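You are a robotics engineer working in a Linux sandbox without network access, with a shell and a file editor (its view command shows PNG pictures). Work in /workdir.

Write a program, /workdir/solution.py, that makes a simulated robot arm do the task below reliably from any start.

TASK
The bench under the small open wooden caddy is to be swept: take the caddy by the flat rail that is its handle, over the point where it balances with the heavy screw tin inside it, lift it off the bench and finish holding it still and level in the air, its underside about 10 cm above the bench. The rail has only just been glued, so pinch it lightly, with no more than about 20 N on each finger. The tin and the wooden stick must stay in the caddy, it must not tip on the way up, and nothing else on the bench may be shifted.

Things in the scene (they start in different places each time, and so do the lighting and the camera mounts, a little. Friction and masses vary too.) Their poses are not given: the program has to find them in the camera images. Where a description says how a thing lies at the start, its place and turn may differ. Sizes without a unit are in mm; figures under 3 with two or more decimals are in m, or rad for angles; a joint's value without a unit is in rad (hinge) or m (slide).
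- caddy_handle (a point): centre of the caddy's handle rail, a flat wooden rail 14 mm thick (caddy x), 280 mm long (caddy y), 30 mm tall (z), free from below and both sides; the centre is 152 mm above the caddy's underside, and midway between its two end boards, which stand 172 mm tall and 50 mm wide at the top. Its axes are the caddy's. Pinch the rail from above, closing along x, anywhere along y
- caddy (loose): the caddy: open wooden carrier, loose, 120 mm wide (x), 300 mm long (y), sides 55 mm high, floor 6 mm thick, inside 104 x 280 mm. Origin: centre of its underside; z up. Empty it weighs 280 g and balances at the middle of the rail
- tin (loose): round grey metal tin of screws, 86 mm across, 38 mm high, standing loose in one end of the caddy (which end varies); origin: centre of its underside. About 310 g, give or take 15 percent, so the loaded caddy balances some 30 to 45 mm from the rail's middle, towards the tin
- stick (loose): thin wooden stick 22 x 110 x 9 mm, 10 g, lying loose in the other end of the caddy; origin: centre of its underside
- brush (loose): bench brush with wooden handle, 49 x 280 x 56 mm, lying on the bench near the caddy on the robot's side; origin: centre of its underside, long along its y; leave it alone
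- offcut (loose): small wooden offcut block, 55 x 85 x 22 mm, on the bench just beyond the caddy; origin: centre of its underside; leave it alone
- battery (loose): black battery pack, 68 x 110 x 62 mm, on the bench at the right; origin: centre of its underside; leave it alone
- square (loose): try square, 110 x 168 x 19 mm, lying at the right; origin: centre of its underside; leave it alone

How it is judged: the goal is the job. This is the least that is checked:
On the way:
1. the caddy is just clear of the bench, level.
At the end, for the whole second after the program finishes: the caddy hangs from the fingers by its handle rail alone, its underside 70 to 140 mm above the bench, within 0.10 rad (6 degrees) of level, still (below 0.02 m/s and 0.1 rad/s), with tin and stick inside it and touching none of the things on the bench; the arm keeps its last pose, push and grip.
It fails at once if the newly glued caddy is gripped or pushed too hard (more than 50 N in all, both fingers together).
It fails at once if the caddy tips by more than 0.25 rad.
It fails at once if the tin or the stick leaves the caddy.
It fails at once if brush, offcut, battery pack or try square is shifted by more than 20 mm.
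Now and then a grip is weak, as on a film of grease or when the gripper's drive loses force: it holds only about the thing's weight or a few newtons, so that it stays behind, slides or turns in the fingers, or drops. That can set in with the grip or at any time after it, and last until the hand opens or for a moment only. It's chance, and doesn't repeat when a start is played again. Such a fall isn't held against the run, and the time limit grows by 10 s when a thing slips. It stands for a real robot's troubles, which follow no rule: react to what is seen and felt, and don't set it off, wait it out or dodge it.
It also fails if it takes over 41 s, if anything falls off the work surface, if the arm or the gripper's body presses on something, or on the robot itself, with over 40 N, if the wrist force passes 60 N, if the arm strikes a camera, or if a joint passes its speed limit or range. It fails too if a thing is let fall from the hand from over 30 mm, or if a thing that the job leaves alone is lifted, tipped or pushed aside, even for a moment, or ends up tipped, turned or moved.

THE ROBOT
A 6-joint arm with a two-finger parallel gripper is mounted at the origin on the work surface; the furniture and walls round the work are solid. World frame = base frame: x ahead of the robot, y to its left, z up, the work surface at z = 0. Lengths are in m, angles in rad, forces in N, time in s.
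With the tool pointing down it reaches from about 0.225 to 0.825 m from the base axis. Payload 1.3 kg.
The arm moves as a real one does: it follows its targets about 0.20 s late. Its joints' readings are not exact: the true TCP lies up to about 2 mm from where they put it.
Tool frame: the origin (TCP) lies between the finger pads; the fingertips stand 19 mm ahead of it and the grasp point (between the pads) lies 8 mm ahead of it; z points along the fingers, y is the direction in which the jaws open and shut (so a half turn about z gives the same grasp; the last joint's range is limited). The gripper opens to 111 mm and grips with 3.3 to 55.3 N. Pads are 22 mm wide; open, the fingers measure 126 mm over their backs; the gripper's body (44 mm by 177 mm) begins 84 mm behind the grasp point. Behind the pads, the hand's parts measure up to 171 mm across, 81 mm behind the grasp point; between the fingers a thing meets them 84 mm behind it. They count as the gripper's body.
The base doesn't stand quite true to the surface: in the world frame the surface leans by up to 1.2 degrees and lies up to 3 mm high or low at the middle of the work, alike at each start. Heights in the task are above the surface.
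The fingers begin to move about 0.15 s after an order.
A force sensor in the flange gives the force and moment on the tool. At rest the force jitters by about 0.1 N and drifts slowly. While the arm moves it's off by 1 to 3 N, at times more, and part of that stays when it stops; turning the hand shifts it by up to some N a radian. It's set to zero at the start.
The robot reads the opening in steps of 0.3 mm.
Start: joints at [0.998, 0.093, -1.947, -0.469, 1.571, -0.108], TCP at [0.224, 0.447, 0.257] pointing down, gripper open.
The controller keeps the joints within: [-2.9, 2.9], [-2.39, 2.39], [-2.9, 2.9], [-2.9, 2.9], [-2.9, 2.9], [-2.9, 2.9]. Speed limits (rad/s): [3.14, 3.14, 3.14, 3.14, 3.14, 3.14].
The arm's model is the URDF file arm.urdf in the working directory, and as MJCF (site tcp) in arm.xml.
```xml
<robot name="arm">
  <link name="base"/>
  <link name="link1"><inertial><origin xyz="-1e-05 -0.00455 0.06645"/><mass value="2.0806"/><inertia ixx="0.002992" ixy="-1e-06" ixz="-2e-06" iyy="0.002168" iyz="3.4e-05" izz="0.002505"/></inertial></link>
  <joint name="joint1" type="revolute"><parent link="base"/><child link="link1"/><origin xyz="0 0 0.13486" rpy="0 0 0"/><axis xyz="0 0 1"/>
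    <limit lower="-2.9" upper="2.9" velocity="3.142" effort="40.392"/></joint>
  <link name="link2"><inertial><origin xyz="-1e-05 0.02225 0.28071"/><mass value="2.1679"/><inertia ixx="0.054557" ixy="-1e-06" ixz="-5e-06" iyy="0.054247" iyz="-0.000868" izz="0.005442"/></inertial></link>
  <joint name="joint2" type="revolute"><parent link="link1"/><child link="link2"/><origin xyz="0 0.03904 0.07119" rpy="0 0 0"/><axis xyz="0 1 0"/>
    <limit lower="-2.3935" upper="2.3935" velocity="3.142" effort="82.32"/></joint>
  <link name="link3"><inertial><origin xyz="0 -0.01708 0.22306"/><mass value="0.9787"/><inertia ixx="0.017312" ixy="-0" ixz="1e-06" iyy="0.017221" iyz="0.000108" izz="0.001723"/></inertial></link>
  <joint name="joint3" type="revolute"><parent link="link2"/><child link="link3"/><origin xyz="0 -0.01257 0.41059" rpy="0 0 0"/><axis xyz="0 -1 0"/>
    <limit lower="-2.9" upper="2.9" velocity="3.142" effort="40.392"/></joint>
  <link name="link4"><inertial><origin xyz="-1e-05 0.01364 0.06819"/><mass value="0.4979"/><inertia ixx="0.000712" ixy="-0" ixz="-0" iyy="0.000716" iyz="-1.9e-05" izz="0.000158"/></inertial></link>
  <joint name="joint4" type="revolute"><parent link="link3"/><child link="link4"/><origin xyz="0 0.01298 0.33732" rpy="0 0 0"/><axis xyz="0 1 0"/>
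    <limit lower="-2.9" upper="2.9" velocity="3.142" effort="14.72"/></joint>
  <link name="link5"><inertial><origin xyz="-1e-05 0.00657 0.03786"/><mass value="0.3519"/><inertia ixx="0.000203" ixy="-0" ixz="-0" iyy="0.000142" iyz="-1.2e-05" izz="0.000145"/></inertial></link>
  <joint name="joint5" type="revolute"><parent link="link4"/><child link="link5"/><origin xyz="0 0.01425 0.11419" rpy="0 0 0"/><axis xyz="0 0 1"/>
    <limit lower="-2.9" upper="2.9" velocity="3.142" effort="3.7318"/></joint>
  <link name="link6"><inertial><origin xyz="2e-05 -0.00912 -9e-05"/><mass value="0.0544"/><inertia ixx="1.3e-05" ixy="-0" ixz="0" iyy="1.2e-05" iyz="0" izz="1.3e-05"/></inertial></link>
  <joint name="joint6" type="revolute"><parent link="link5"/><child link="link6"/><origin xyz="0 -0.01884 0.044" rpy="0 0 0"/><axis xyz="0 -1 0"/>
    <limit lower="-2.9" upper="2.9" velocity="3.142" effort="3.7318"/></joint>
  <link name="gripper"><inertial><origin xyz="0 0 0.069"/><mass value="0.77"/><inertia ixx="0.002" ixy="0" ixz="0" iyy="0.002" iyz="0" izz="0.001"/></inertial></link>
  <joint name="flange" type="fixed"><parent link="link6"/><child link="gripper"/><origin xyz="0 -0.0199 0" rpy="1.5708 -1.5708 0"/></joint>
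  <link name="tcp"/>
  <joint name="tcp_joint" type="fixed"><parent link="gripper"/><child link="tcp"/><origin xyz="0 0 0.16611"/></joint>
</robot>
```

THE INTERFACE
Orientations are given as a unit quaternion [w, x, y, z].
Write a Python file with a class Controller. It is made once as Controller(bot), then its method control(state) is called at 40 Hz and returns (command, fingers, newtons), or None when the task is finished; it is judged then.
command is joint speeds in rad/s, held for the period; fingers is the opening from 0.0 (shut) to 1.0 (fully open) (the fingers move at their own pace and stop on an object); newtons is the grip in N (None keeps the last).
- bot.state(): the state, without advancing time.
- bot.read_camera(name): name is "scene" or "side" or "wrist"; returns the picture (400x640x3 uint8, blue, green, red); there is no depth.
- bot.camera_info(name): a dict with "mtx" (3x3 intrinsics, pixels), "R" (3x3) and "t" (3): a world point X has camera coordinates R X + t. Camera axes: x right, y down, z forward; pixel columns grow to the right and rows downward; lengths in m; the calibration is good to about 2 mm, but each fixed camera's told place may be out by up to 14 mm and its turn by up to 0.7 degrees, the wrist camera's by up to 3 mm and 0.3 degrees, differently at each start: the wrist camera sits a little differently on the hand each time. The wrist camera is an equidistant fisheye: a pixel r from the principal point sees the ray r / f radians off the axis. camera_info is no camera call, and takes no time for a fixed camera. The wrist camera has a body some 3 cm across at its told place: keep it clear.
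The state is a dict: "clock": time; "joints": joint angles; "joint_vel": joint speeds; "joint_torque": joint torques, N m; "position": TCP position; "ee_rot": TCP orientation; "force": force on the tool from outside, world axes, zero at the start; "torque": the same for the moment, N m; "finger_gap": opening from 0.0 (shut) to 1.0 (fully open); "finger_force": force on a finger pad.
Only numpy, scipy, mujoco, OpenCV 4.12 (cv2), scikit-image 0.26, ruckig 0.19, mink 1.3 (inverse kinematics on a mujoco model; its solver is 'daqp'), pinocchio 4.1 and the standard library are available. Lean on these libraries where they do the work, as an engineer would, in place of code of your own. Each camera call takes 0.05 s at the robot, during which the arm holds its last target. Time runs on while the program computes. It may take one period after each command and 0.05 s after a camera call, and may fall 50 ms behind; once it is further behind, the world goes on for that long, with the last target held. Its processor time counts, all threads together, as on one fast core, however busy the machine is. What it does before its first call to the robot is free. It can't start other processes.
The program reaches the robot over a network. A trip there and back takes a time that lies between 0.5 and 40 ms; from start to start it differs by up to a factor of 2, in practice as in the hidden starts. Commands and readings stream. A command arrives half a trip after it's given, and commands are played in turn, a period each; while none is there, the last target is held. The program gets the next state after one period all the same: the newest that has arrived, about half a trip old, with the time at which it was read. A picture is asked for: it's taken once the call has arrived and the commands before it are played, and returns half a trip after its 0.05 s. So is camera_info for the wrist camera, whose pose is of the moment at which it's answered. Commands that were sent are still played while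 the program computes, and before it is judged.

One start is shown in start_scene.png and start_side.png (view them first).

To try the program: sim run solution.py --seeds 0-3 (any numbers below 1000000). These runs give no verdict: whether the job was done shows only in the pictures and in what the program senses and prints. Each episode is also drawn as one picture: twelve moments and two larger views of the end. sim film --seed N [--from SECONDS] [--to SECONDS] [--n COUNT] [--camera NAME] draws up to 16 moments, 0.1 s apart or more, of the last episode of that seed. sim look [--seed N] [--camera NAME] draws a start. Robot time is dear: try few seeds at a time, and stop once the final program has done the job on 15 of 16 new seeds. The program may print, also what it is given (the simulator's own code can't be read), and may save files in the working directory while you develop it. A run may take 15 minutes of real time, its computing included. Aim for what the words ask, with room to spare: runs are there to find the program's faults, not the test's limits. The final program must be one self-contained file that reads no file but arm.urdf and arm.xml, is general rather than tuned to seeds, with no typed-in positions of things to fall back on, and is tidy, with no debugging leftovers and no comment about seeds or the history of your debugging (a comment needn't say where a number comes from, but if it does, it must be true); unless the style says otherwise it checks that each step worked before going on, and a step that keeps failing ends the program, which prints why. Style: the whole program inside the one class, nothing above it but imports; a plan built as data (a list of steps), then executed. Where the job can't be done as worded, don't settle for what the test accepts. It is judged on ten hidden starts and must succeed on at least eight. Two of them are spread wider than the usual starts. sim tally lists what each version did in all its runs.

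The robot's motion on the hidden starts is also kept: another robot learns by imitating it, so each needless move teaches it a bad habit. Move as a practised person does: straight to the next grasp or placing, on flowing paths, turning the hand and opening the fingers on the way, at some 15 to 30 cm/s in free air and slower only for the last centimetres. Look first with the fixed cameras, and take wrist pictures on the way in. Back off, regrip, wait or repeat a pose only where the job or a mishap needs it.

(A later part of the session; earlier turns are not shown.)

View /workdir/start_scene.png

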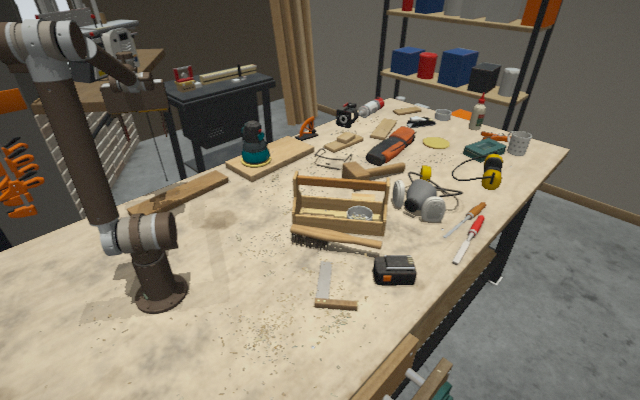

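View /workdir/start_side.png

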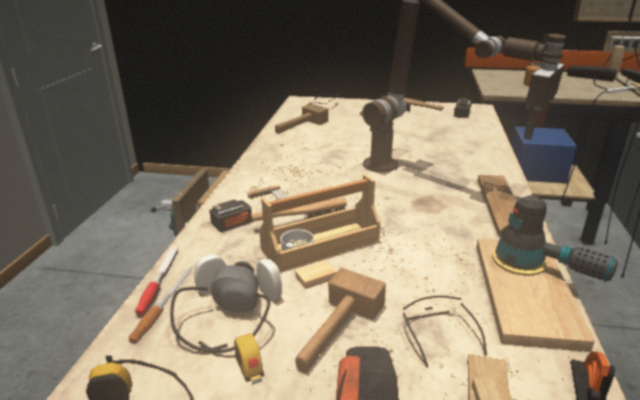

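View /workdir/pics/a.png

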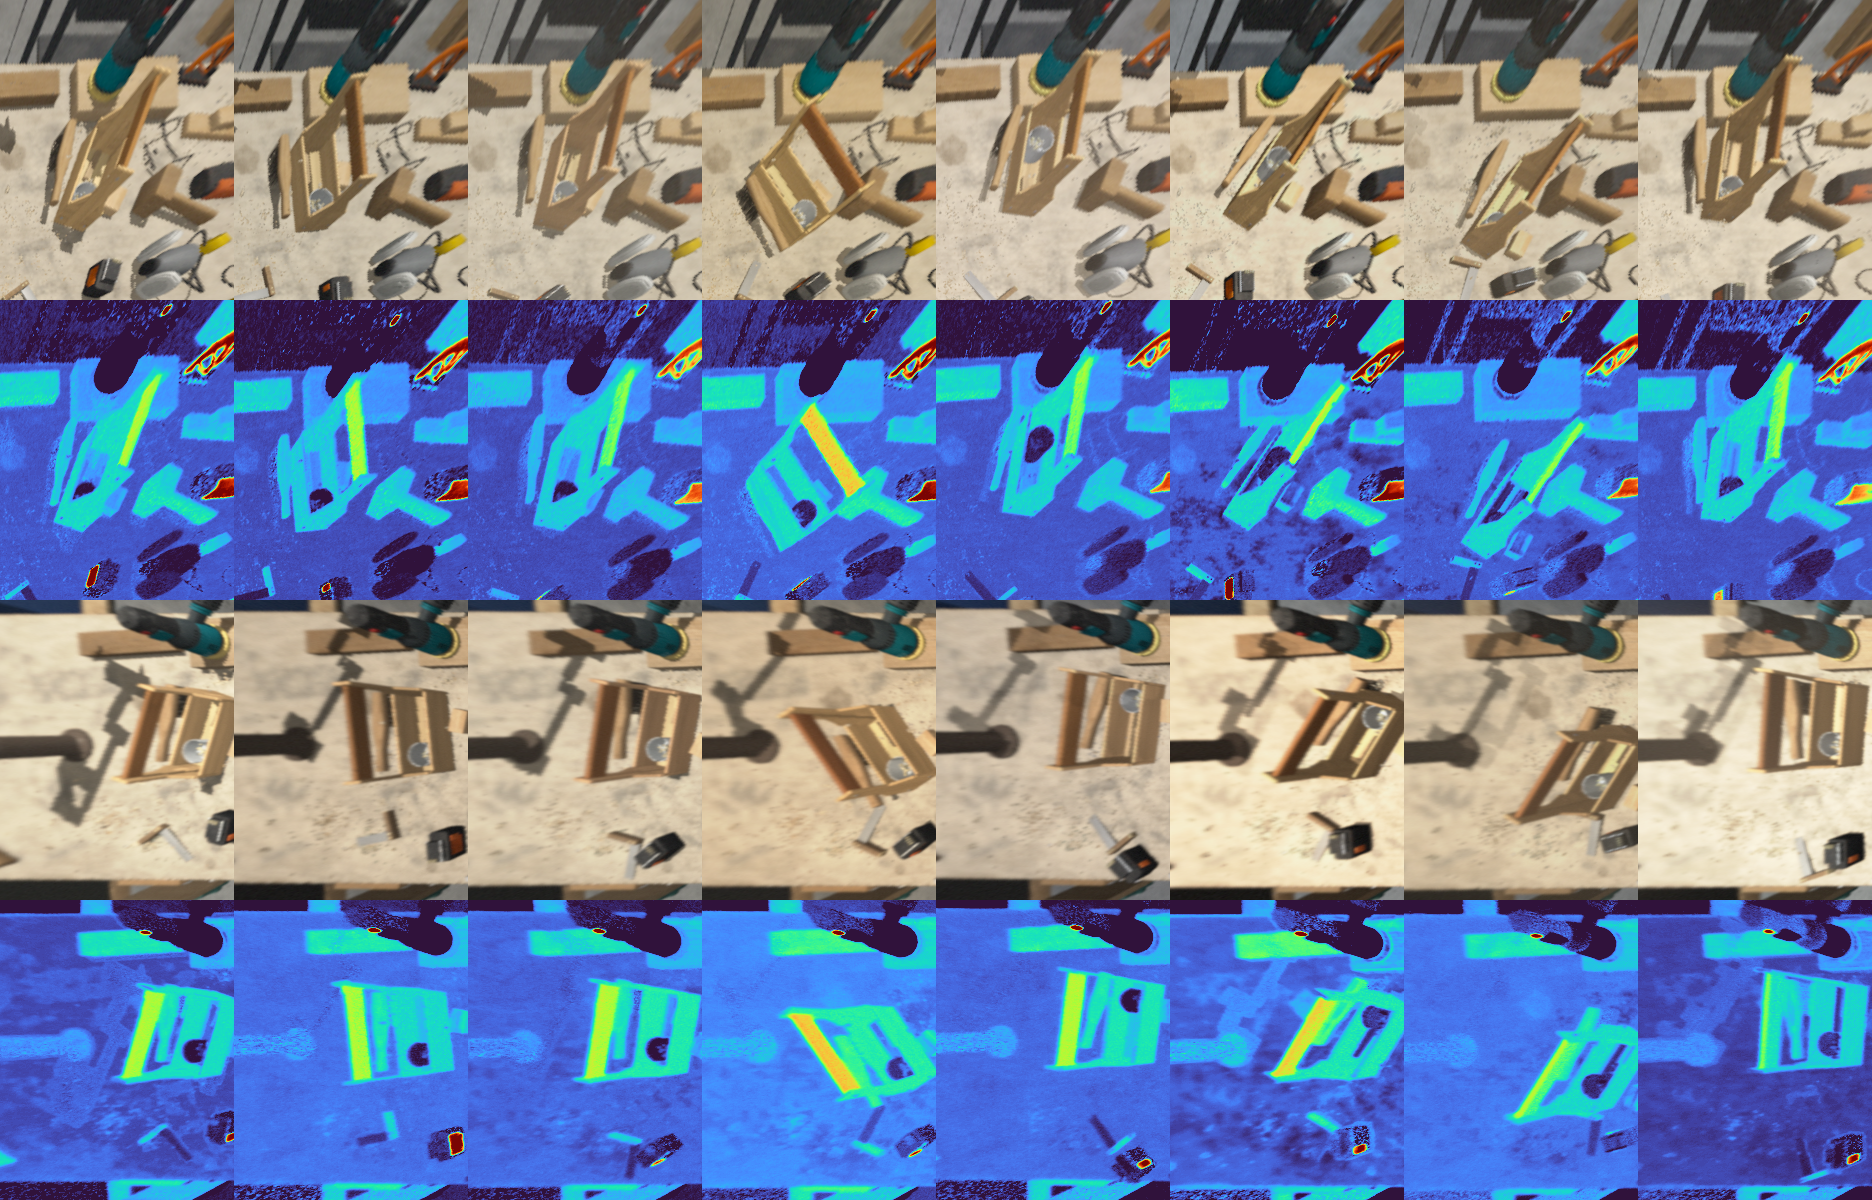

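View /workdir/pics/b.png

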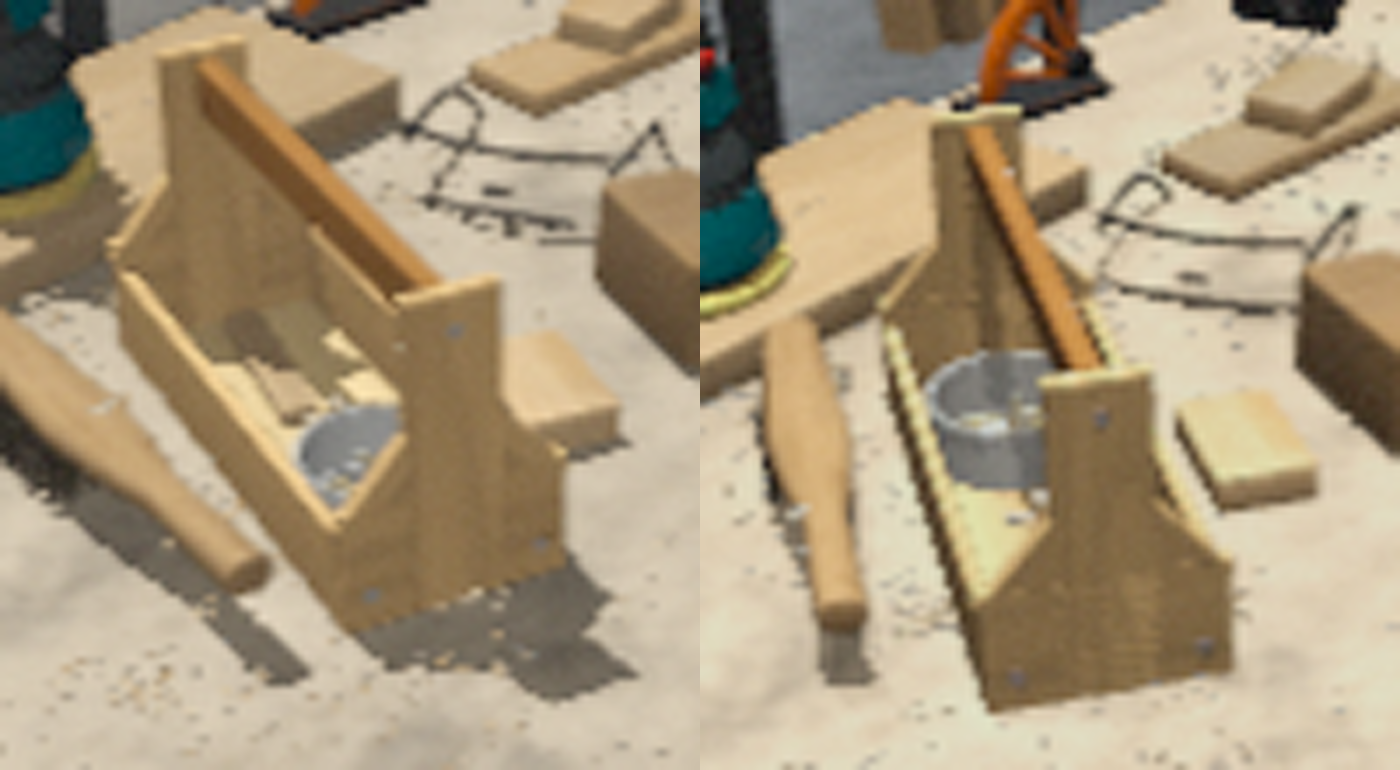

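```bash
cd /workdir; cat > dev/fly.py <<'E'
import numpy as np, cv2, pickle, time, mujoco
from ruckig import Ruckig, InputParameter, OutputParameter, Result
from scipy.spatial.transform import Rotation as Ro
def topdown(im,i,z,step=.004):
    X,Y=np.meshgrid(.55+step*np.arange(-140,141),step*np.arange(-140,141))
    P=np.stack([X,Y,X*0+z],-1)@i['R'].T+i['t'];u=P@i['mtx'].T;u=(u[...,:2]/u[...,2:]).astype('f4')
    L=np.log(im.astype('f4')+8);f=L[...,2]-L[...,1]
    return cv2.remap(f,u[...,0],u[...,1],1)
def coarse(views):
    maps=[topdown(im,i,.152) for im,i in views];best=(-9,)
    for a in np.arange(-90,90,3.):
        M=cv2.getRotationMatrix2D((140,140),a,1);S=[]
        for m in maps:
            r=cv2.blur(cv2.warpAffine(m,M,(281,281)),(3,17))
            c=r-np.maximum(np.roll(r,10,1),np.roll(r,-10,1))
            seg=np.array([np.roll(c,k,0) for k in(-26,-9,9,26)])
            S.append(seg.min(0)*.5+np.minimum(seg,.2).mean(0)*.5)
        T=sum(cv2.dilate(s,np.ones((11,11))) for s in S)
        v,u=np.unravel_index(T.argmax(),T.shape)
        if T[v,u]>best[0]:
            ps=[]
            for s in S:
                w=s[v-5:v+6,u-5:u+6];dv,du=np.unravel_index(w.argmax(),w.shape)
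                p=cv2.invertAffineTransform(M)@[u-5+du,v-5+dv,1];ps.append([.55+(p[0]-140)*.004,(p[1]-140)*.004,w.max()])
            best=(T[v,u],np.radians(a),np.array(ps))
    return best
class Controller:
    def __init__(s, bot):
        s.bot=bot; s.m=mujoco.MjModel.from_xml_path('arm.xml'); s.d=mujoco.MjData(s.m)
        s.log=dict(states=[],pics=[],cmd=[]); s.g=s.run()
    def fk(s,q):
        s.d.qpos[:]=q; mujoco.mj_kinematics(s.m,s.d); mujoco.mj_comPos(s.m,s.d)
        return s.d.site_xpos[0].copy(), s.d.site_xmat[0].reshape(3,3).copy()
    def pic(s,n):
        a=s.bot.state(); im=s.bot.read_camera(n); b=s.bot.state(); i=s.bot.camera_info(n); c=s.bot.state()
        s.log['pics'].append((n,im,i,a,b,c)); print(n,a['clock'],b['clock'],c['clock']); return im,i
    def go(s,goal,v,gap,pics=()):
        o=Ruckig(4,.025);i=InputParameter(4);out=OutputParameter(4)
        i.current_position=list(s.x);i.target_position=list(goal);i.max_velocity=[v,v,v,1.2];i.max_acceleration=[.7,.7,.7,3];i.max_jerk=[4,4,4,15]
        k=0
        while True:
            r=o.update(i,out);out.pass_to_input(i);s.x=np.array(out.new_position)
            q=s.q.copy();Rg=Ro.from_euler('xz',[np.pi,s.x[3]]).as_matrix()
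            for _ in range(3):
                p,R=s.fk(q);J=np.zeros((6,6));mujoco.mj_jacSite(s.m,s.d,J[:3],J[3:],0)
                q+=np.linalg.solve(J,np.r_[s.x[:3]-p,Ro.from_matrix(Rg@R.T).as_rotvec()])
            u=np.clip((q-s.q)/.025,-1.5,1.5);s.q+=u*.025;s.log['cmd'].append((s.st['clock'],s.q.copy()))
            yield u,gap,17
            k+=1
            if k in pics: s.pic('wrist')
            if r==Result.Finished:break
        for _ in range(24): yield np.zeros(6),gap,17
        print('err',s.st['position']-s.x[:3], s.st['joints']-s.q)
    def run(s):
        V=[s.pic(n) for n in('scene','side')];s.pic('wrist');t=time.process_time()
        sc,a,ps=coarse(V);print(sc,a,ps,time.process_time()-t)
        s.q=s.st['joints'].copy();p,R=s.fk(s.q);s.x=np.r_[p,np.arctan2(R[1,0],R[0,0])];c=ps[:,:2].mean(0)
        yield from s.go([*c,.29,a+np.pi/2],.25,1,(40,50,60,70));s.pic('wrist')
        yield from s.go([*c,.23,a+np.pi/2],.15,.6);s.pic('wrist')
        yield from s.go([*c,.156,a+np.pi/2],.1,.6,(22,));s.pic('wrist');s.pic('side');s.pic('scene')
    def control(s,st):
        s.st=st;s.log['states'].append(st);r=next(s.g,None)
        if r is None: pickle.dump(s.log,open('/workdir/data/f_%d.pkl'%int(time.time()*1000),'wb'))
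        return r
E
cat > dev/t1.py <<'E'
import sys;sys.path.insert(0,'dev')
from fly import *
import glob
for f in sorted(glob.glob('data/g_*')):
    d=pickle.load(open(f,'rb'));t=time.time();b=coarse([d['scene'],d['side']]);print(round(b[0],3),np.degrees(b[1]).round(),b[2].round(3).tolist(),time.time()-t)
E
python3 dev/t1.py
```

```text
0.281 -21.0 [[0.558, 0.087, 0.141], [0.577, 0.037, 0.141]] 0.10468912124633789
0.391 6.0 [[0.519, 0.061, 0.199], [0.521, 0.049, 0.192]] 0.10063624382019043
0.265 -12.0 [[0.597, 0.068, 0.126], [0.55, 0.037, 0.139]] 0.09973645210266113
0.397 33.0 [[0.539, 0.002, 0.224], [0.516, 0.002, 0.173]] 0.10128927230834961
0.321 -9.0 [[0.578, 0.125, 0.122], [0.554, 0.105, 0.198]] 0.09690499305725098
0.323 -33.0 [[0.558, 0.042, 0.165], [0.544, 0.028, 0.158]] 0.09709572792053223
Traceback (most recent call last):
  File "/workdir/dev/t1.py", line 5, in <module>
    d=pickle.load(open(f,'rb'));t=time.time();b=coarse([d['scene'],d['side']]);print(round(b[0],3),np.degrees(b[1]).round(),b[2].round(3).tolist(),time.time()-t)
                                                ~~~~~~^^^^^^^^^^^^^^^^^^^^^^^^
  File "/workdir/dev/fly.py", line 23, in coarse
    w=s[v-5:v+6,u-5:u+6];dv,du=np.unravel_index(w.argmax(),w.shape)
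                                                ~~~~~~~~^^
ValueError: attempt to get argmax of an empty sequence
```

```bash
cd /workdir; python3 - <<'E'
s=open('dev/fly.py').read()
s=s.replace("        v,u=np.unravel_index(T.argmax()","        T=T*cv2.warpAffine(reach,M,(281,281))\n        v,u=np.unravel_index(T.argmax()")
s=s.replace("best=(-9,)","best=(-9,)\n    X,Y=np.meshgrid(.55+.004*np.arange(-140,141),.004*np.arange(-140,141));r=np.hypot(X,Y);reach=((r>.225)&(r<.825)&(np.hypot(X-.55,Y)<.42)).astype('f4')")
open('dev/fly.py','w').write(s)
E
python3 dev/t1.py; sim run dev/fly.py --seeds 3-5
```

```text
0.281 -21.0 [[0.558, 0.087, 0.141], [0.577, 0.037, 0.141]] 0.10572195053100586
0.391 6.0 [[0.519, 0.061, 0.199], [0.521, 0.049, 0.192]] 0.10291266441345215
0.265 -12.0 [[0.597, 0.068, 0.126], [0.55, 0.037, 0.139]] 0.10059642791748047
0.397 33.0 [[0.539, 0.002, 0.224], [0.516, 0.002, 0.173]] 0.1034848690032959
0.321 -9.0 [[0.578, 0.125, 0.122], [0.554, 0.105, 0.198]] 0.10503482818603516
0.323 -33.0 [[0.558, 0.042, 0.165], [0.544, 0.028, 0.158]] 0.10307693481445312
0.242 -36.0 [[0.583, -0.064, 0.106], [0.569, -0.103, 0.136]] 0.10322737693786621
0.224 -6.0 [[0.572, 0.098, 0.154], [0.531, 0.09, 0.07]] 0.10644268989562988
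seed 3: ran (7.9 s, 0.15 s of it while the program computed)
  peaks (forces smoothed over 0.04 s; joint_speed as a share of its limit): {'wrist_N': 1.23, 'joint_speed': 0.32}
  printed:
    scene 0.0 0.05 0.05
    side 0.05 0.1 0.1
    wrist 0.1 0.15 0.1583
    0.39124966 0.10471975511965978 [[0.51944165 0.06114072 0.19905138]
     [0.52069599 0.04920646 0.19219828]] 0.11090018200000001
    wrist 1.3083 1.3583 1.3583
    wrist 1.6083 1.6583 1.6583
    wrist 1.9083 1.9583 1.9583
    wrist 2.2083 2.2667 2.2667
    err [0.00368879 0.00118656 0.00468756] [ 0.00379601 -0.00042087  0.00617514 -0.00955981 -0.00396941 -0.00072764]
    wrist 3.2167 3.2667 3.2667
    err [ 0.00478045 -0.00267028  0.00482362] [-0.00282769 -0.00016662  0.00719479 -0.00940395 -0.00585582 -0.00015568]
    wrist 4.6667 4.7167 4.7167
    wrist 5.2667 5.3167 5.325
    err [ 0.00517105 -0.00265908  0.00440817] [-0.00280962 -0.00016326  0.00697092 -0.00954954 -0.00584748  0.00010721]
    wrist 6.45 6.5 6.5
    side 6.5 6.55 6.55
    scene 6.55 6.6 6.6
seed 4: ran (8.45 s, 0.13 s of it while the program computed)
  peaks (forces smoothed over 0.04 s; joint_speed as a share of its limit): {'wrist_N': 1.85, 'joint_speed': 0.24}
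  printed:
    scene 0.0 0.05 0.05
    side 0.05 0.1 0.1
    wrist 0.1 0.1583 0.1583
    0.24199125 -0.6283185307179586 [[ 0.58296796 -0.0635068   0.10597865]
     [ 0.56916475 -0.1029209   0.13601261]] 0.10163475899999999
    wrist 1.2917 1.3417 1.3417
    wrist 1.5917 1.65 1.65
    wrist 1.9 1.95 1.95
    wrist 2.2 2.25 2.2583
    err [ 0.00358242 -0.00151402  0.00474391] [ 0.00063418 -0.00036768  0.00623014 -0.00963742 -0.00490484 -0.00112948]
    wrist 3.7583 3.8083 3.8083
    err [ 0.0038974  -0.00373062  0.00488076] [-2.61588621e-03 -1.74691248e-04  7.16092681e-03 -9.43175034e-03
     -5.80092201e-03  8.10349864e-05]
    wrist 5.2083 5.2583 5.2583
    wrist 5.8083 5.8667 5.8667
    err [ 0.00426257 -0.00381425  0.00452179] [-2.60404194e-03 -1.61098618e-04  6.96886810e-03 -9.54845312e-03
     -5.81033111e-03  7.76398621e-05]
    wrist 6.9917 7.0417 7.0417
    side 7.0417 7.1 7.1
    scene 7.1 7.15 7.15
seed 5: ran (7.97 s, 0.13 s of it while the program computed)
  peaks (forces smoothed over 0.04 s; joint_speed as a share of its limit): {'wrist_N': 1.49, 'joint_speed': 0.22}
  printed:
    scene 0.0 0.05 0.05
    side 0.05 0.1 0.1
    wrist 0.1 0.1583 0.1583
    0.32283258 -0.5759586531581288 [[0.55836683 0.04226105 0.1647529 ]
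     [0.54411937 0.02766619 0.15807968]] 0.09775994799999999
    wrist 1.2917 1.3417 1.3417
    wrist 1.5917 1.6417 1.6417
    wrist 1.8917 1.95 1.95
    wrist 2.2 2.25 2.25
    err [0.00380158 0.00095143 0.00474367] [ 0.00372768 -0.00027148  0.00639348 -0.00963142 -0.00479915 -0.00039838]
    wrist 3.275 3.325 3.3333
    err [ 0.00463157 -0.00288714  0.00485059] [-0.00280651 -0.00017224  0.00718163 -0.00941034 -0.00571964 -0.00016227]
    wrist 4.7333 4.7833 4.7833
    wrist 5.3333 5.3833 5.3833
    err [ 0.00500864 -0.00295522  0.00446   ] [-0.00280974 -0.00016208  0.0069649  -0.00954483 -0.00597522  0.00011275]
    wrist 6.5083 6.5583 6.5667
    side 6.5667 6.6167 6.6167
    scene 6.6167 6.6667 6.6667
seed 3 drawn, picture: /workdir/pics/film_11_3.png
seed 4 drawn, picture: /workdir/pics/film_11_4.png
seed 5 drawn, picture: /workdir/pics/film_11_5.png
3 run
```

```bash
cd /workdir; cat > dev/t2.py <<'E'
import pickle,glob,cv2,numpy as np
from scipy.spatial.transform import Rotation as Ro
np.set_printoptions(precision=4,suppress=True,linewidth=160)
D=[pickle.load(open(f,'rb')) for f in sorted(glob.glob('data/f_*'))]
def grid(ims,c): return np.vstack([np.hstack(ims[i:i+c]) for i in range(0,len(ims),c)])
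W=[[p for p in d['pics'] if p[0]=='wrist'] for d in D]
cv2.imwrite('pics/a.png',grid([W[j][k][1] for k in(2,4,5,6,8) for j in range(3)],3))
def f(im):
    L=np.log(im.astype('f4')+8);return cv2.applyColorMap(np.clip((L[...,2]-L[...,1])*400,0,255).astype('u1'),cv2.COLORMAP_TURBO)
cv2.imwrite('pics/b.png',grid([f(W[j][k][1]) for k in(4,6,8) for j in range(3)],3))
for p in W[0]:
    i=p[2];s=p[5];R=Ro.from_quat(s['ee_rot'],scalar_first=True).as_matrix()
    print(R.T@(-i['R'].T@i['t']-s['position']),Ro.from_matrix(R.T@i['R'].T).as_rotvec())
d=D[0];S={round(s['clock'],4):s for s in d['states']}
for t,q in d['cmd'][::3]:
    s=S[round(t,4)];print('%.3f'%t,q[:4],s['joints']-q,s['force'].round(1),s['torque'].round(2),round(s['finger_gap'],2))
E
python3 dev/t2.py; python3 -c "import matplotlib"
```

View /workdir/pics/a.png

View /workdir/pics/b.png

```text
[ 0.0662 -0.0001 -0.1458] [-0.1856 -0.1845  1.5619]
[ 0.0662 -0.0001 -0.1458] [-0.1856 -0.1845  1.5619]
[ 0.0662 -0.0001 -0.1458] [-0.1856 -0.1845  1.5619]
[ 0.0662 -0.0001 -0.1458] [-0.1856 -0.1845  1.5619]
[ 0.0662 -0.0001 -0.1458] [-0.1856 -0.1845  1.5619]
[ 0.0662 -0.0001 -0.1458] [-0.1856 -0.1845  1.5619]
[ 0.0662 -0.0001 -0.1458] [-0.1856 -0.1845  1.5619]
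[ 0.0662 -0.0001 -0.1458] [-0.1856 -0.1845  1.5619]
[ 0.0662 -0.0001 -0.1458] [-0.1856 -0.1845  1.5619]
0.000 [ 1.0032  0.0883 -1.9677 -0.4852] [-0.0024  0.0045  0.0136  0.0255  0.0058 -0.0023] [0. 0. 0.] [-0.  0.  0.] 1.0
0.383 [ 1.0014  0.0869 -1.9672 -0.4833] [-0.0005  0.0059  0.0132  0.0236  0.0058  0.002 ] [-0.3  0.4 -0.1] [ 0.01  0.01 -0.  ] 1.0
0.458 [ 0.9932  0.0821 -1.9679 -0.4792] [0.0076 0.0091 0.0122 0.0101 0.0023 0.0209] [-0.8 -1.1 -0.8] [-0.02  0.01  0.01] 1.0
0.533 [ 0.9746  0.0738 -1.9724 -0.4753] [ 0.0262  0.0146  0.0151 -0.0027 -0.0004  0.0573] [-0.1 -1.1 -0.4] [-0.01  0.01 -0.  ] 1.0
0.608 [ 0.9449  0.0619 -1.9806 -0.4717] [ 0.0539  0.0225  0.0207 -0.0095  0.0002  0.0971] [-2.2  0.4 -0.8] [0.05 0.15 0.  ] 1.0
0.683 [ 0.9057  0.0462 -1.9927 -0.4681] [ 0.0793  0.0319  0.0292 -0.0136 -0.0033  0.1335] [-0.2 -0.3 -0.6] [-0.01  0.02 -0.  ] 1.0
0.758 [ 0.8604  0.0272 -2.0079 -0.4643] [ 0.1034  0.0415  0.038  -0.0174 -0.0027  0.1626] [-2.   0.1 -1. ] [0.01 0.07 0.  ] 1.0
0.833 [ 0.812   0.0079 -2.023  -0.46  ] [ 0.1208  0.048   0.044  -0.0209 -0.003   0.1834] [-0.9  1.7 -1.1] [0.02 0.03 0.01] 1.0
0.908 [ 0.7623 -0.0093 -2.0354 -0.4553] [ 0.1324  0.0494  0.0443 -0.0222 -0.0034  0.1965] [-0.6  1.1 -1.1] [-0.    0.04  0.01] 1.0
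0.983 [ 0.7117 -0.0238 -2.0449 -0.4503] [ 0.1396  0.0466  0.0407 -0.0233 -0.0038  0.2046] [-0.1  0.5 -0.9] [-0.    0.03  0.01] 1.0
1.058 [ 0.6603 -0.0357 -2.0516 -0.4451] [ 0.1444  0.0412  0.0347 -0.0241 -0.0039  0.2093] [-0.2  0.7 -1.8] [-0.01  0.02  0.01] 1.0
1.133 [ 0.6084 -0.0446 -2.0554 -0.4399] [ 0.1475  0.0343  0.0276 -0.0246 -0.004   0.2119] [-0.2  0.7 -1.1] [-0.01  0.02  0.  ] 1.0
1.208 [ 0.5562 -0.0506 -2.0563 -0.4349] [ 0.1494  0.0265  0.0198 -0.0247 -0.004   0.2131] [-0.5 -0.6 -0.4] [-0.02  0.01  0.  ] 1.0
1.283 [ 0.5042 -0.0536 -2.0544 -0.43  ] [ 0.1504  0.0183  0.0119 -0.0246 -0.004   0.2132] [-0.2 -0.2 -1.1] [-0.03  0.02  0.  ] 1.0
1.408 [ 0.4525 -0.0535 -2.0497 -0.4254] [ 0.117   0.0057  0.0029 -0.0214 -0.0049  0.1652] [ 0.2 -0.1 -1.9] [-0.03  0.01  0.02] 1.0
1.483 [ 0.4014 -0.0504 -2.0422 -0.4209] [ 0.1208 -0.0011 -0.0048 -0.0221 -0.0063  0.1819] [ 1.  -0.2 -1.5] [-0.03 -0.   -0.01] 1.0
1.558 [ 0.3511 -0.0443 -2.0318 -0.4167] [ 0.1313 -0.009  -0.0152 -0.0223 -0.0118  0.1944] [-1.2 -0.1 -1. ] [-0.02  0.03  0.  ] 1.0
1.683 [ 0.302  -0.0354 -2.0187 -0.4125] [ 0.1102 -0.0176 -0.0265 -0.0187 -0.0008  0.1526] [-0.8  2.4 -0.9] [0.23 0.18 0.03] 1.0
1.758 [ 0.2542 -0.0236 -2.0028 -0.4084] [ 0.1139 -0.0298 -0.0356 -0.0204 -0.0139  0.1679] [-0.8 -0.3  0.3] [-0.03  0.05  0.01] 1.0
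1.833 [ 0.2079 -0.0092 -1.9841 -0.4041] [ 0.1187 -0.04   -0.0448 -0.0214 -0.0052  0.1806] [-0.9 -1.  -0.6] [-0.02  0.03  0.01] 1.0
1.908 [ 0.1632  0.0076 -1.9627 -0.3995] [ 0.1253 -0.0486 -0.0543 -0.0221 -0.0047  0.1861] [-1.1 -0.2 -1.3] [-0.01  0.05  0.02] 1.0
2.033 [ 0.1203  0.0268 -1.9384 -0.3945] [ 0.1023 -0.0494 -0.0536 -0.0212 -0.0116  0.1512] [-1.5  0.3 -0.5] [-0.03  0.    0.  ] 1.0
2.108 [ 0.0812  0.0486 -1.911  -0.3888] [ 0.1027 -0.0596 -0.0662 -0.0232 -0.0155  0.161 ] [-2.   0.2 -0.1] [-0.02  0.03  0.01] 1.0
2.183 [ 0.0491  0.0718 -1.8814 -0.3824] [ 0.0994 -0.0678 -0.0768 -0.0254 -0.0086  0.1599] [-1.1  0.3 -1.2] [-0.02  0.04  0.  ] 1.0
2.317 [ 0.0261  0.0923 -1.8541 -0.3757] [ 0.0654 -0.0557 -0.0629 -0.0241 -0.0036  0.109 ] [ 0.1  0.5 -1. ] [ 0.07 -0.01  0.01] 1.0
2.392 [ 0.0116  0.106  -1.8341 -0.3693] [ 0.0518 -0.0543 -0.0636 -0.0257 -0.0127  0.1032] [-2.4 -0.2  0.5] [-0.04  0.03  0.01] 1.0
2.467 [ 0.0047  0.1121 -1.8227 -0.364 ] [ 0.0343 -0.0446 -0.0544 -0.026  -0.0151  0.0832] [-1.1 -0.  -0.7] [-0.02  0.02  0.01] 1.0
2.542 [ 0.0029  0.1133 -1.8186 -0.3612] [ 0.0174 -0.0317 -0.039  -0.0235 -0.0169  0.0533] [-1.1 -0.8 -0.3] [-0.07  0.    0.02] 1.0
3.217 [ 0.0028  0.1134 -1.8185 -0.3611] [ 0.0038 -0.0004  0.0062 -0.0095 -0.004  -0.0007] [-1.  -1.  -0.3] [-0.03  0.02 -0.  ] 1.0
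3.342 [ 0.0028  0.114  -1.8199 -0.3631] [ 0.0012 -0.0007  0.008  -0.0075 -0.0045 -0.0008] [-1.9 -0.1 -1.3] [-0.02  0.03  0.01] 1.0
3.417 [ 0.0028  0.1166 -1.8261 -0.3719] [-0.0003 -0.0032  0.0143  0.0013 -0.0049 -0.0007] [-1.6 -0.1 -0.8] [-0.03  0.04  0.02] 1.0
3.492 [ 0.0028  0.1228 -1.8398 -0.3918] [-0.0012 -0.0088  0.0281  0.0212 -0.0051 -0.0007] [-1.  -0.1 -0.3] [-0.02  0.04  0.01] 0.94
3.567 [ 0.0028  0.1324 -1.8596 -0.4212] [-0.0019 -0.0165  0.0476  0.0461 -0.0053 -0.0007] [-2.   0.7 -0.7] [-0.    0.06  0.01] 0.85
3.642 [ 0.0028  0.1444 -1.8817 -0.4553] [-0.0024 -0.0252  0.064   0.0633 -0.0054 -0.0007] [-1.5 -0.2  0.8] [-0.01  0.02  0.01] 0.74
3.717 [ 0.0028  0.1572 -1.9028 -0.4892] [-0.0025 -0.0304  0.0686  0.0767 -0.0054 -0.0007] [-1.1  0.2 -0.1] [0.   0.04 0.01] 0.64
3.792 [ 0.0028  0.1688 -1.92   -0.518 ] [-0.0027 -0.0319  0.0663  0.0788 -0.0056 -0.0007] [-1.   0.7 -0.6] [-0.01  0.03  0.01] 0.61
3.867 [ 0.0028  0.1766 -1.9308 -0.5366] [-0.0027 -0.0287  0.0581  0.0674 -0.0056 -0.0007] [-1.3  0.4 -0.7] [-0.01  0.03  0.01] 0.6
3.942 [ 0.0028  0.1799 -1.9353 -0.5444] [-0.0028 -0.0208  0.0444  0.0475 -0.0056 -0.0007] [-1.3  0.9 -0.3] [-0.01  0.03  0.01] 0.6
4.017 [ 0.0028  0.1805 -1.9361 -0.5458] [-0.0028 -0.0122  0.031   0.0262 -0.0056 -0.0007] [-0.3  0.1 -1. ] [-0.    0.02  0.01] 0.6
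4.742 [ 0.0028  0.1807 -1.9362 -0.5461] [-0.0028 -0.0002  0.0072 -0.0092 -0.0058 -0.0002] [-1.8  0.3  0. ] [-0.    0.03  0.01] 0.6
4.817 [ 0.0028  0.1823 -1.9384 -0.5499] [-0.0028 -0.0019  0.0093 -0.0054 -0.0059  0.0001] [-1.9  0.5  0.2] [-0.01  0.03  0.02] 0.6
4.892 [ 0.0028  0.1877 -1.9453 -0.5622] [-0.0028 -0.0071  0.0159  0.0062 -0.0058  0.0001] [-1.7  0.8  0. ] [0.   0.03 0.01] 0.6
4.967 [ 0.0028  0.197  -1.9564 -0.5826] [-0.0028 -0.0151  0.0255  0.0231 -0.0059  0.0001] [-1.9  0.4 -0.6] [-0.02  0.04  0.02] 0.6
5.042 [ 0.0028  0.208  -1.9688 -0.606 ] [-0.0028 -0.0226  0.0334  0.0381 -0.0059  0.0001] [-0.6  0.1 -0.4] [-0.01  0.02  0.01] 0.6
5.117 [ 0.0028  0.2195 -1.9809 -0.6296] [-0.0028 -0.0275  0.0376  0.0478 -0.0058  0.0001] [-0.6 -0.  -0.3] [-0.01  0.03  0.  ] 0.6
5.192 [ 0.0028  0.2314 -1.9927 -0.6533] [-0.0028 -0.0306  0.0391  0.0532 -0.0059  0.0001] [-1.3  0.7  0.5] [0.   0.04 0.02] 0.6
5.267 [ 0.0028  0.2438 -2.004  -0.6771] [-0.0028 -0.0327  0.0393  0.056  -0.0058  0.0001] [-1.   0.3 -1.2] [-0.01  0.03  0.02] 0.6
5.400 [ 0.0028  0.2566 -2.015  -0.7009] [-0.0028 -0.027   0.0315  0.0446 -0.0059  0.0001] [-1.2  0.1 -0.6] [-0.01  0.05  0.02] 0.6
5.475 [ 0.0028  0.2699 -2.0256 -0.7247] [-0.0028 -0.032   0.0345  0.0496 -0.0058  0.0001] [-1.2  0.3 -0.5] [-0.    0.01  0.01] 0.6
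5.550 [ 0.0028  0.2833 -2.0356 -0.7481] [-0.0028 -0.0351  0.0354  0.0534 -0.0059  0.0001] [-0.5 -0.1 -0.5] [0.   0.03 0.01] 0.6
5.625 [ 0.0028  0.2946 -2.0434 -0.7672] [-0.0028 -0.0345  0.0332  0.0513 -0.0059  0.0001] [-1.   0.1 -0.4] [-0.01  0.03  0.02] 0.6
5.700 [ 0.0028  0.3006 -2.0475 -0.7773] [-0.0028 -0.0281  0.0275  0.0395 -0.0058  0.0001] [-1.1  1.  -0. ] [-0.01  0.02  0.01] 0.6
5.775 [ 0.0028  0.3021 -2.0484 -0.7798] [-0.0029 -0.0181  0.0198  0.0228 -0.0059  0.0001] [-0.4 -0.2 -0.9] [-0.01  0.02  0.01] 0.6
Traceback (most recent call last):
  File "<string>", line 1, in <module>
    import matplotlib
ModuleNotFoundError: No module named 'matplotlib'
```

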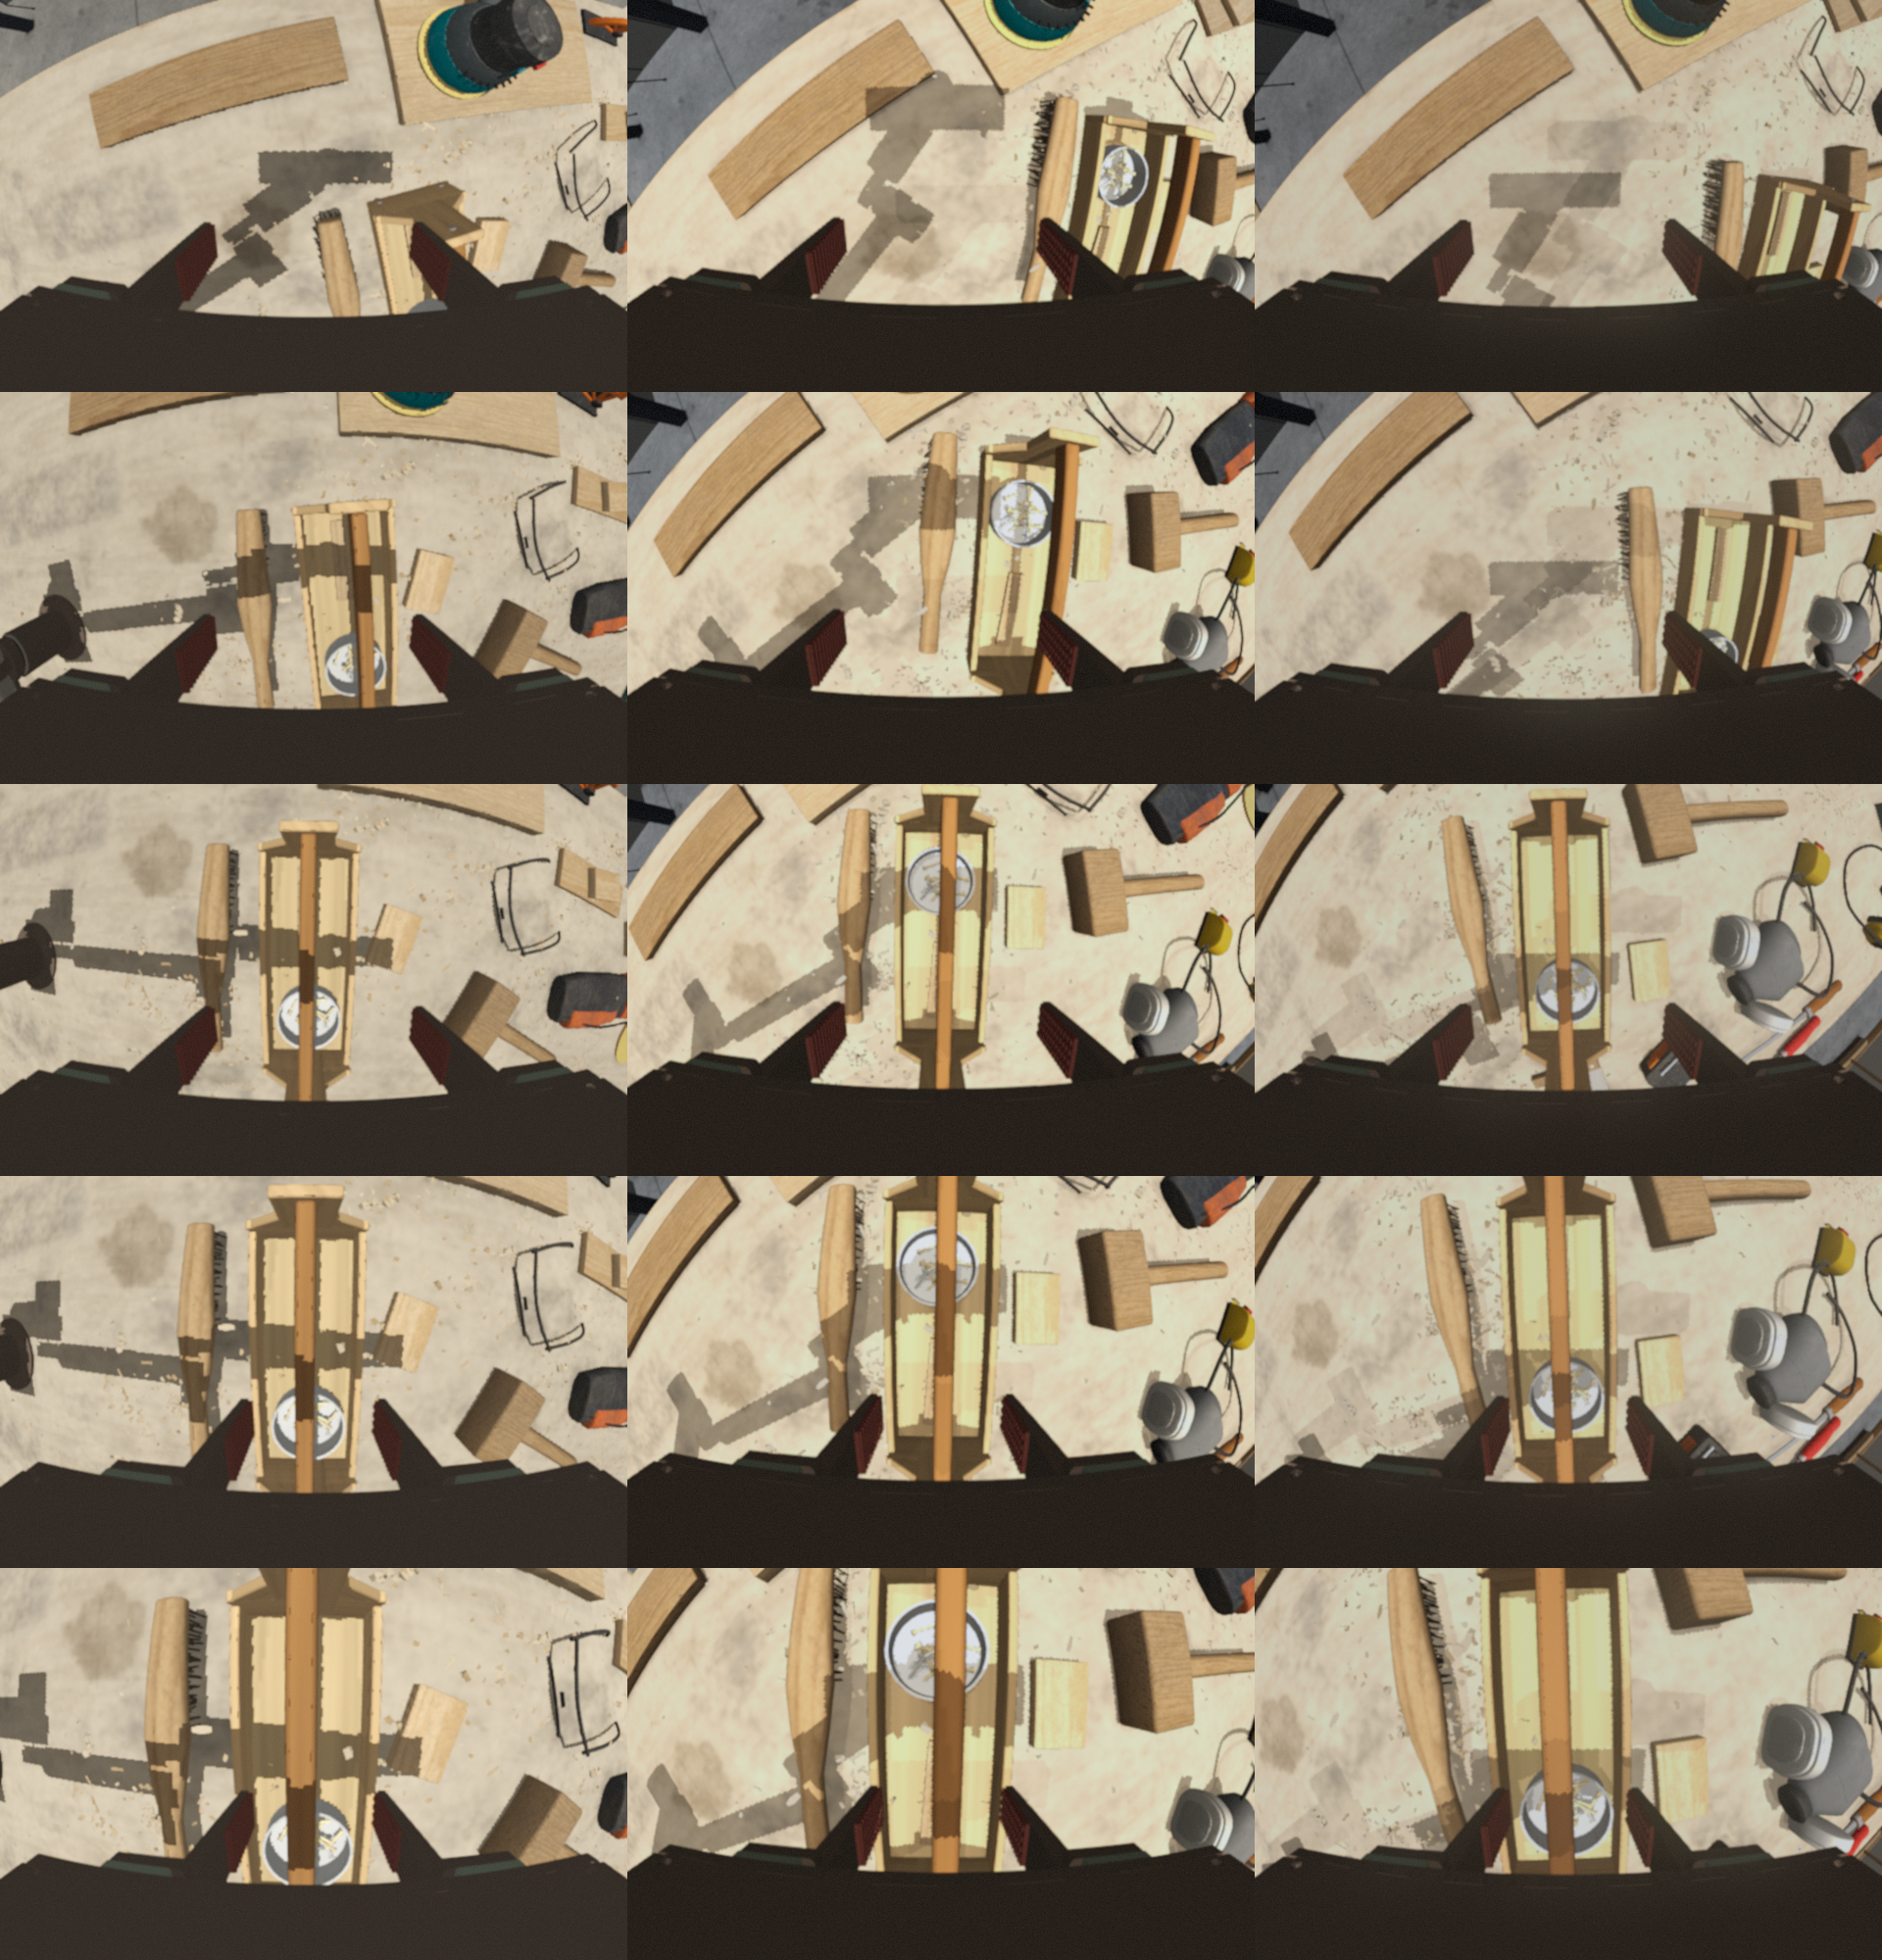

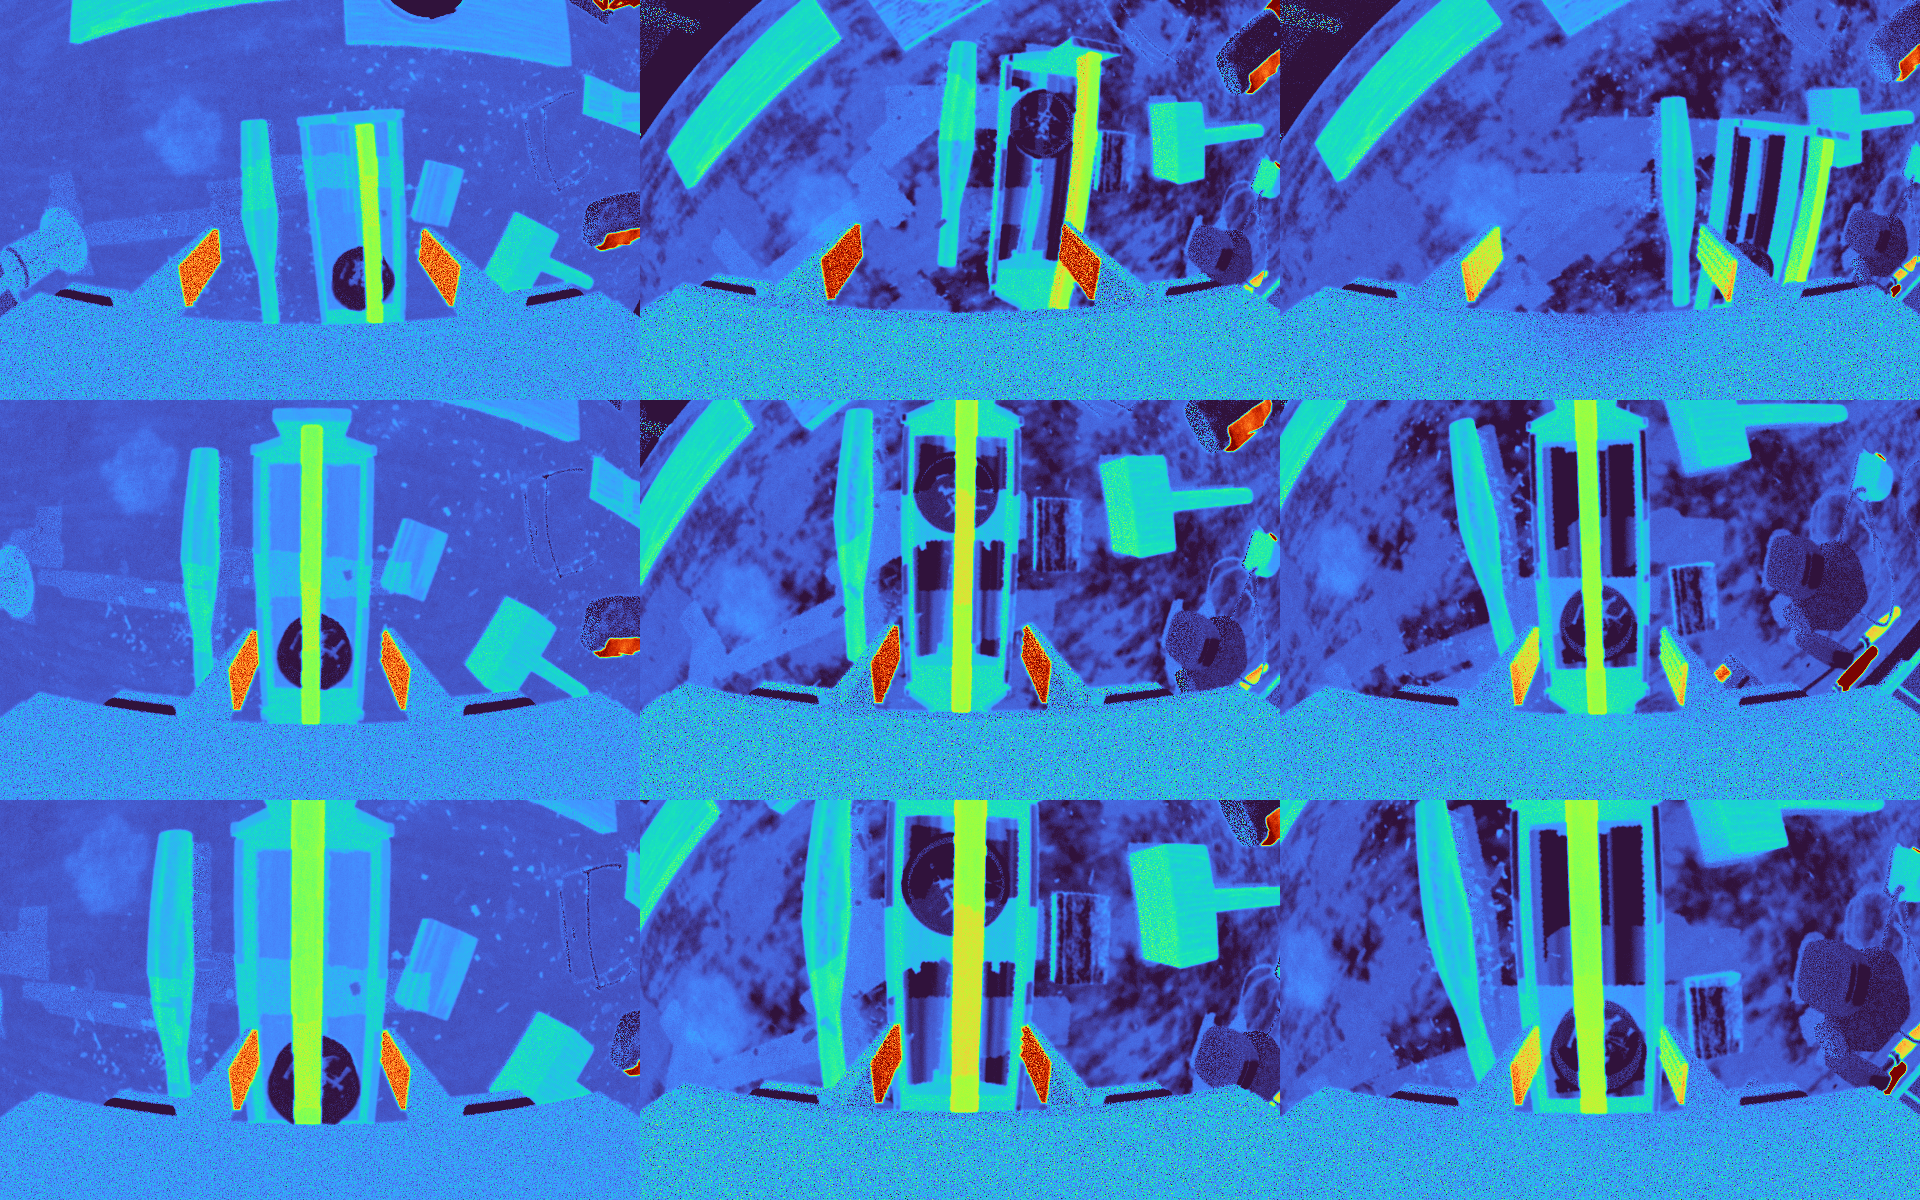

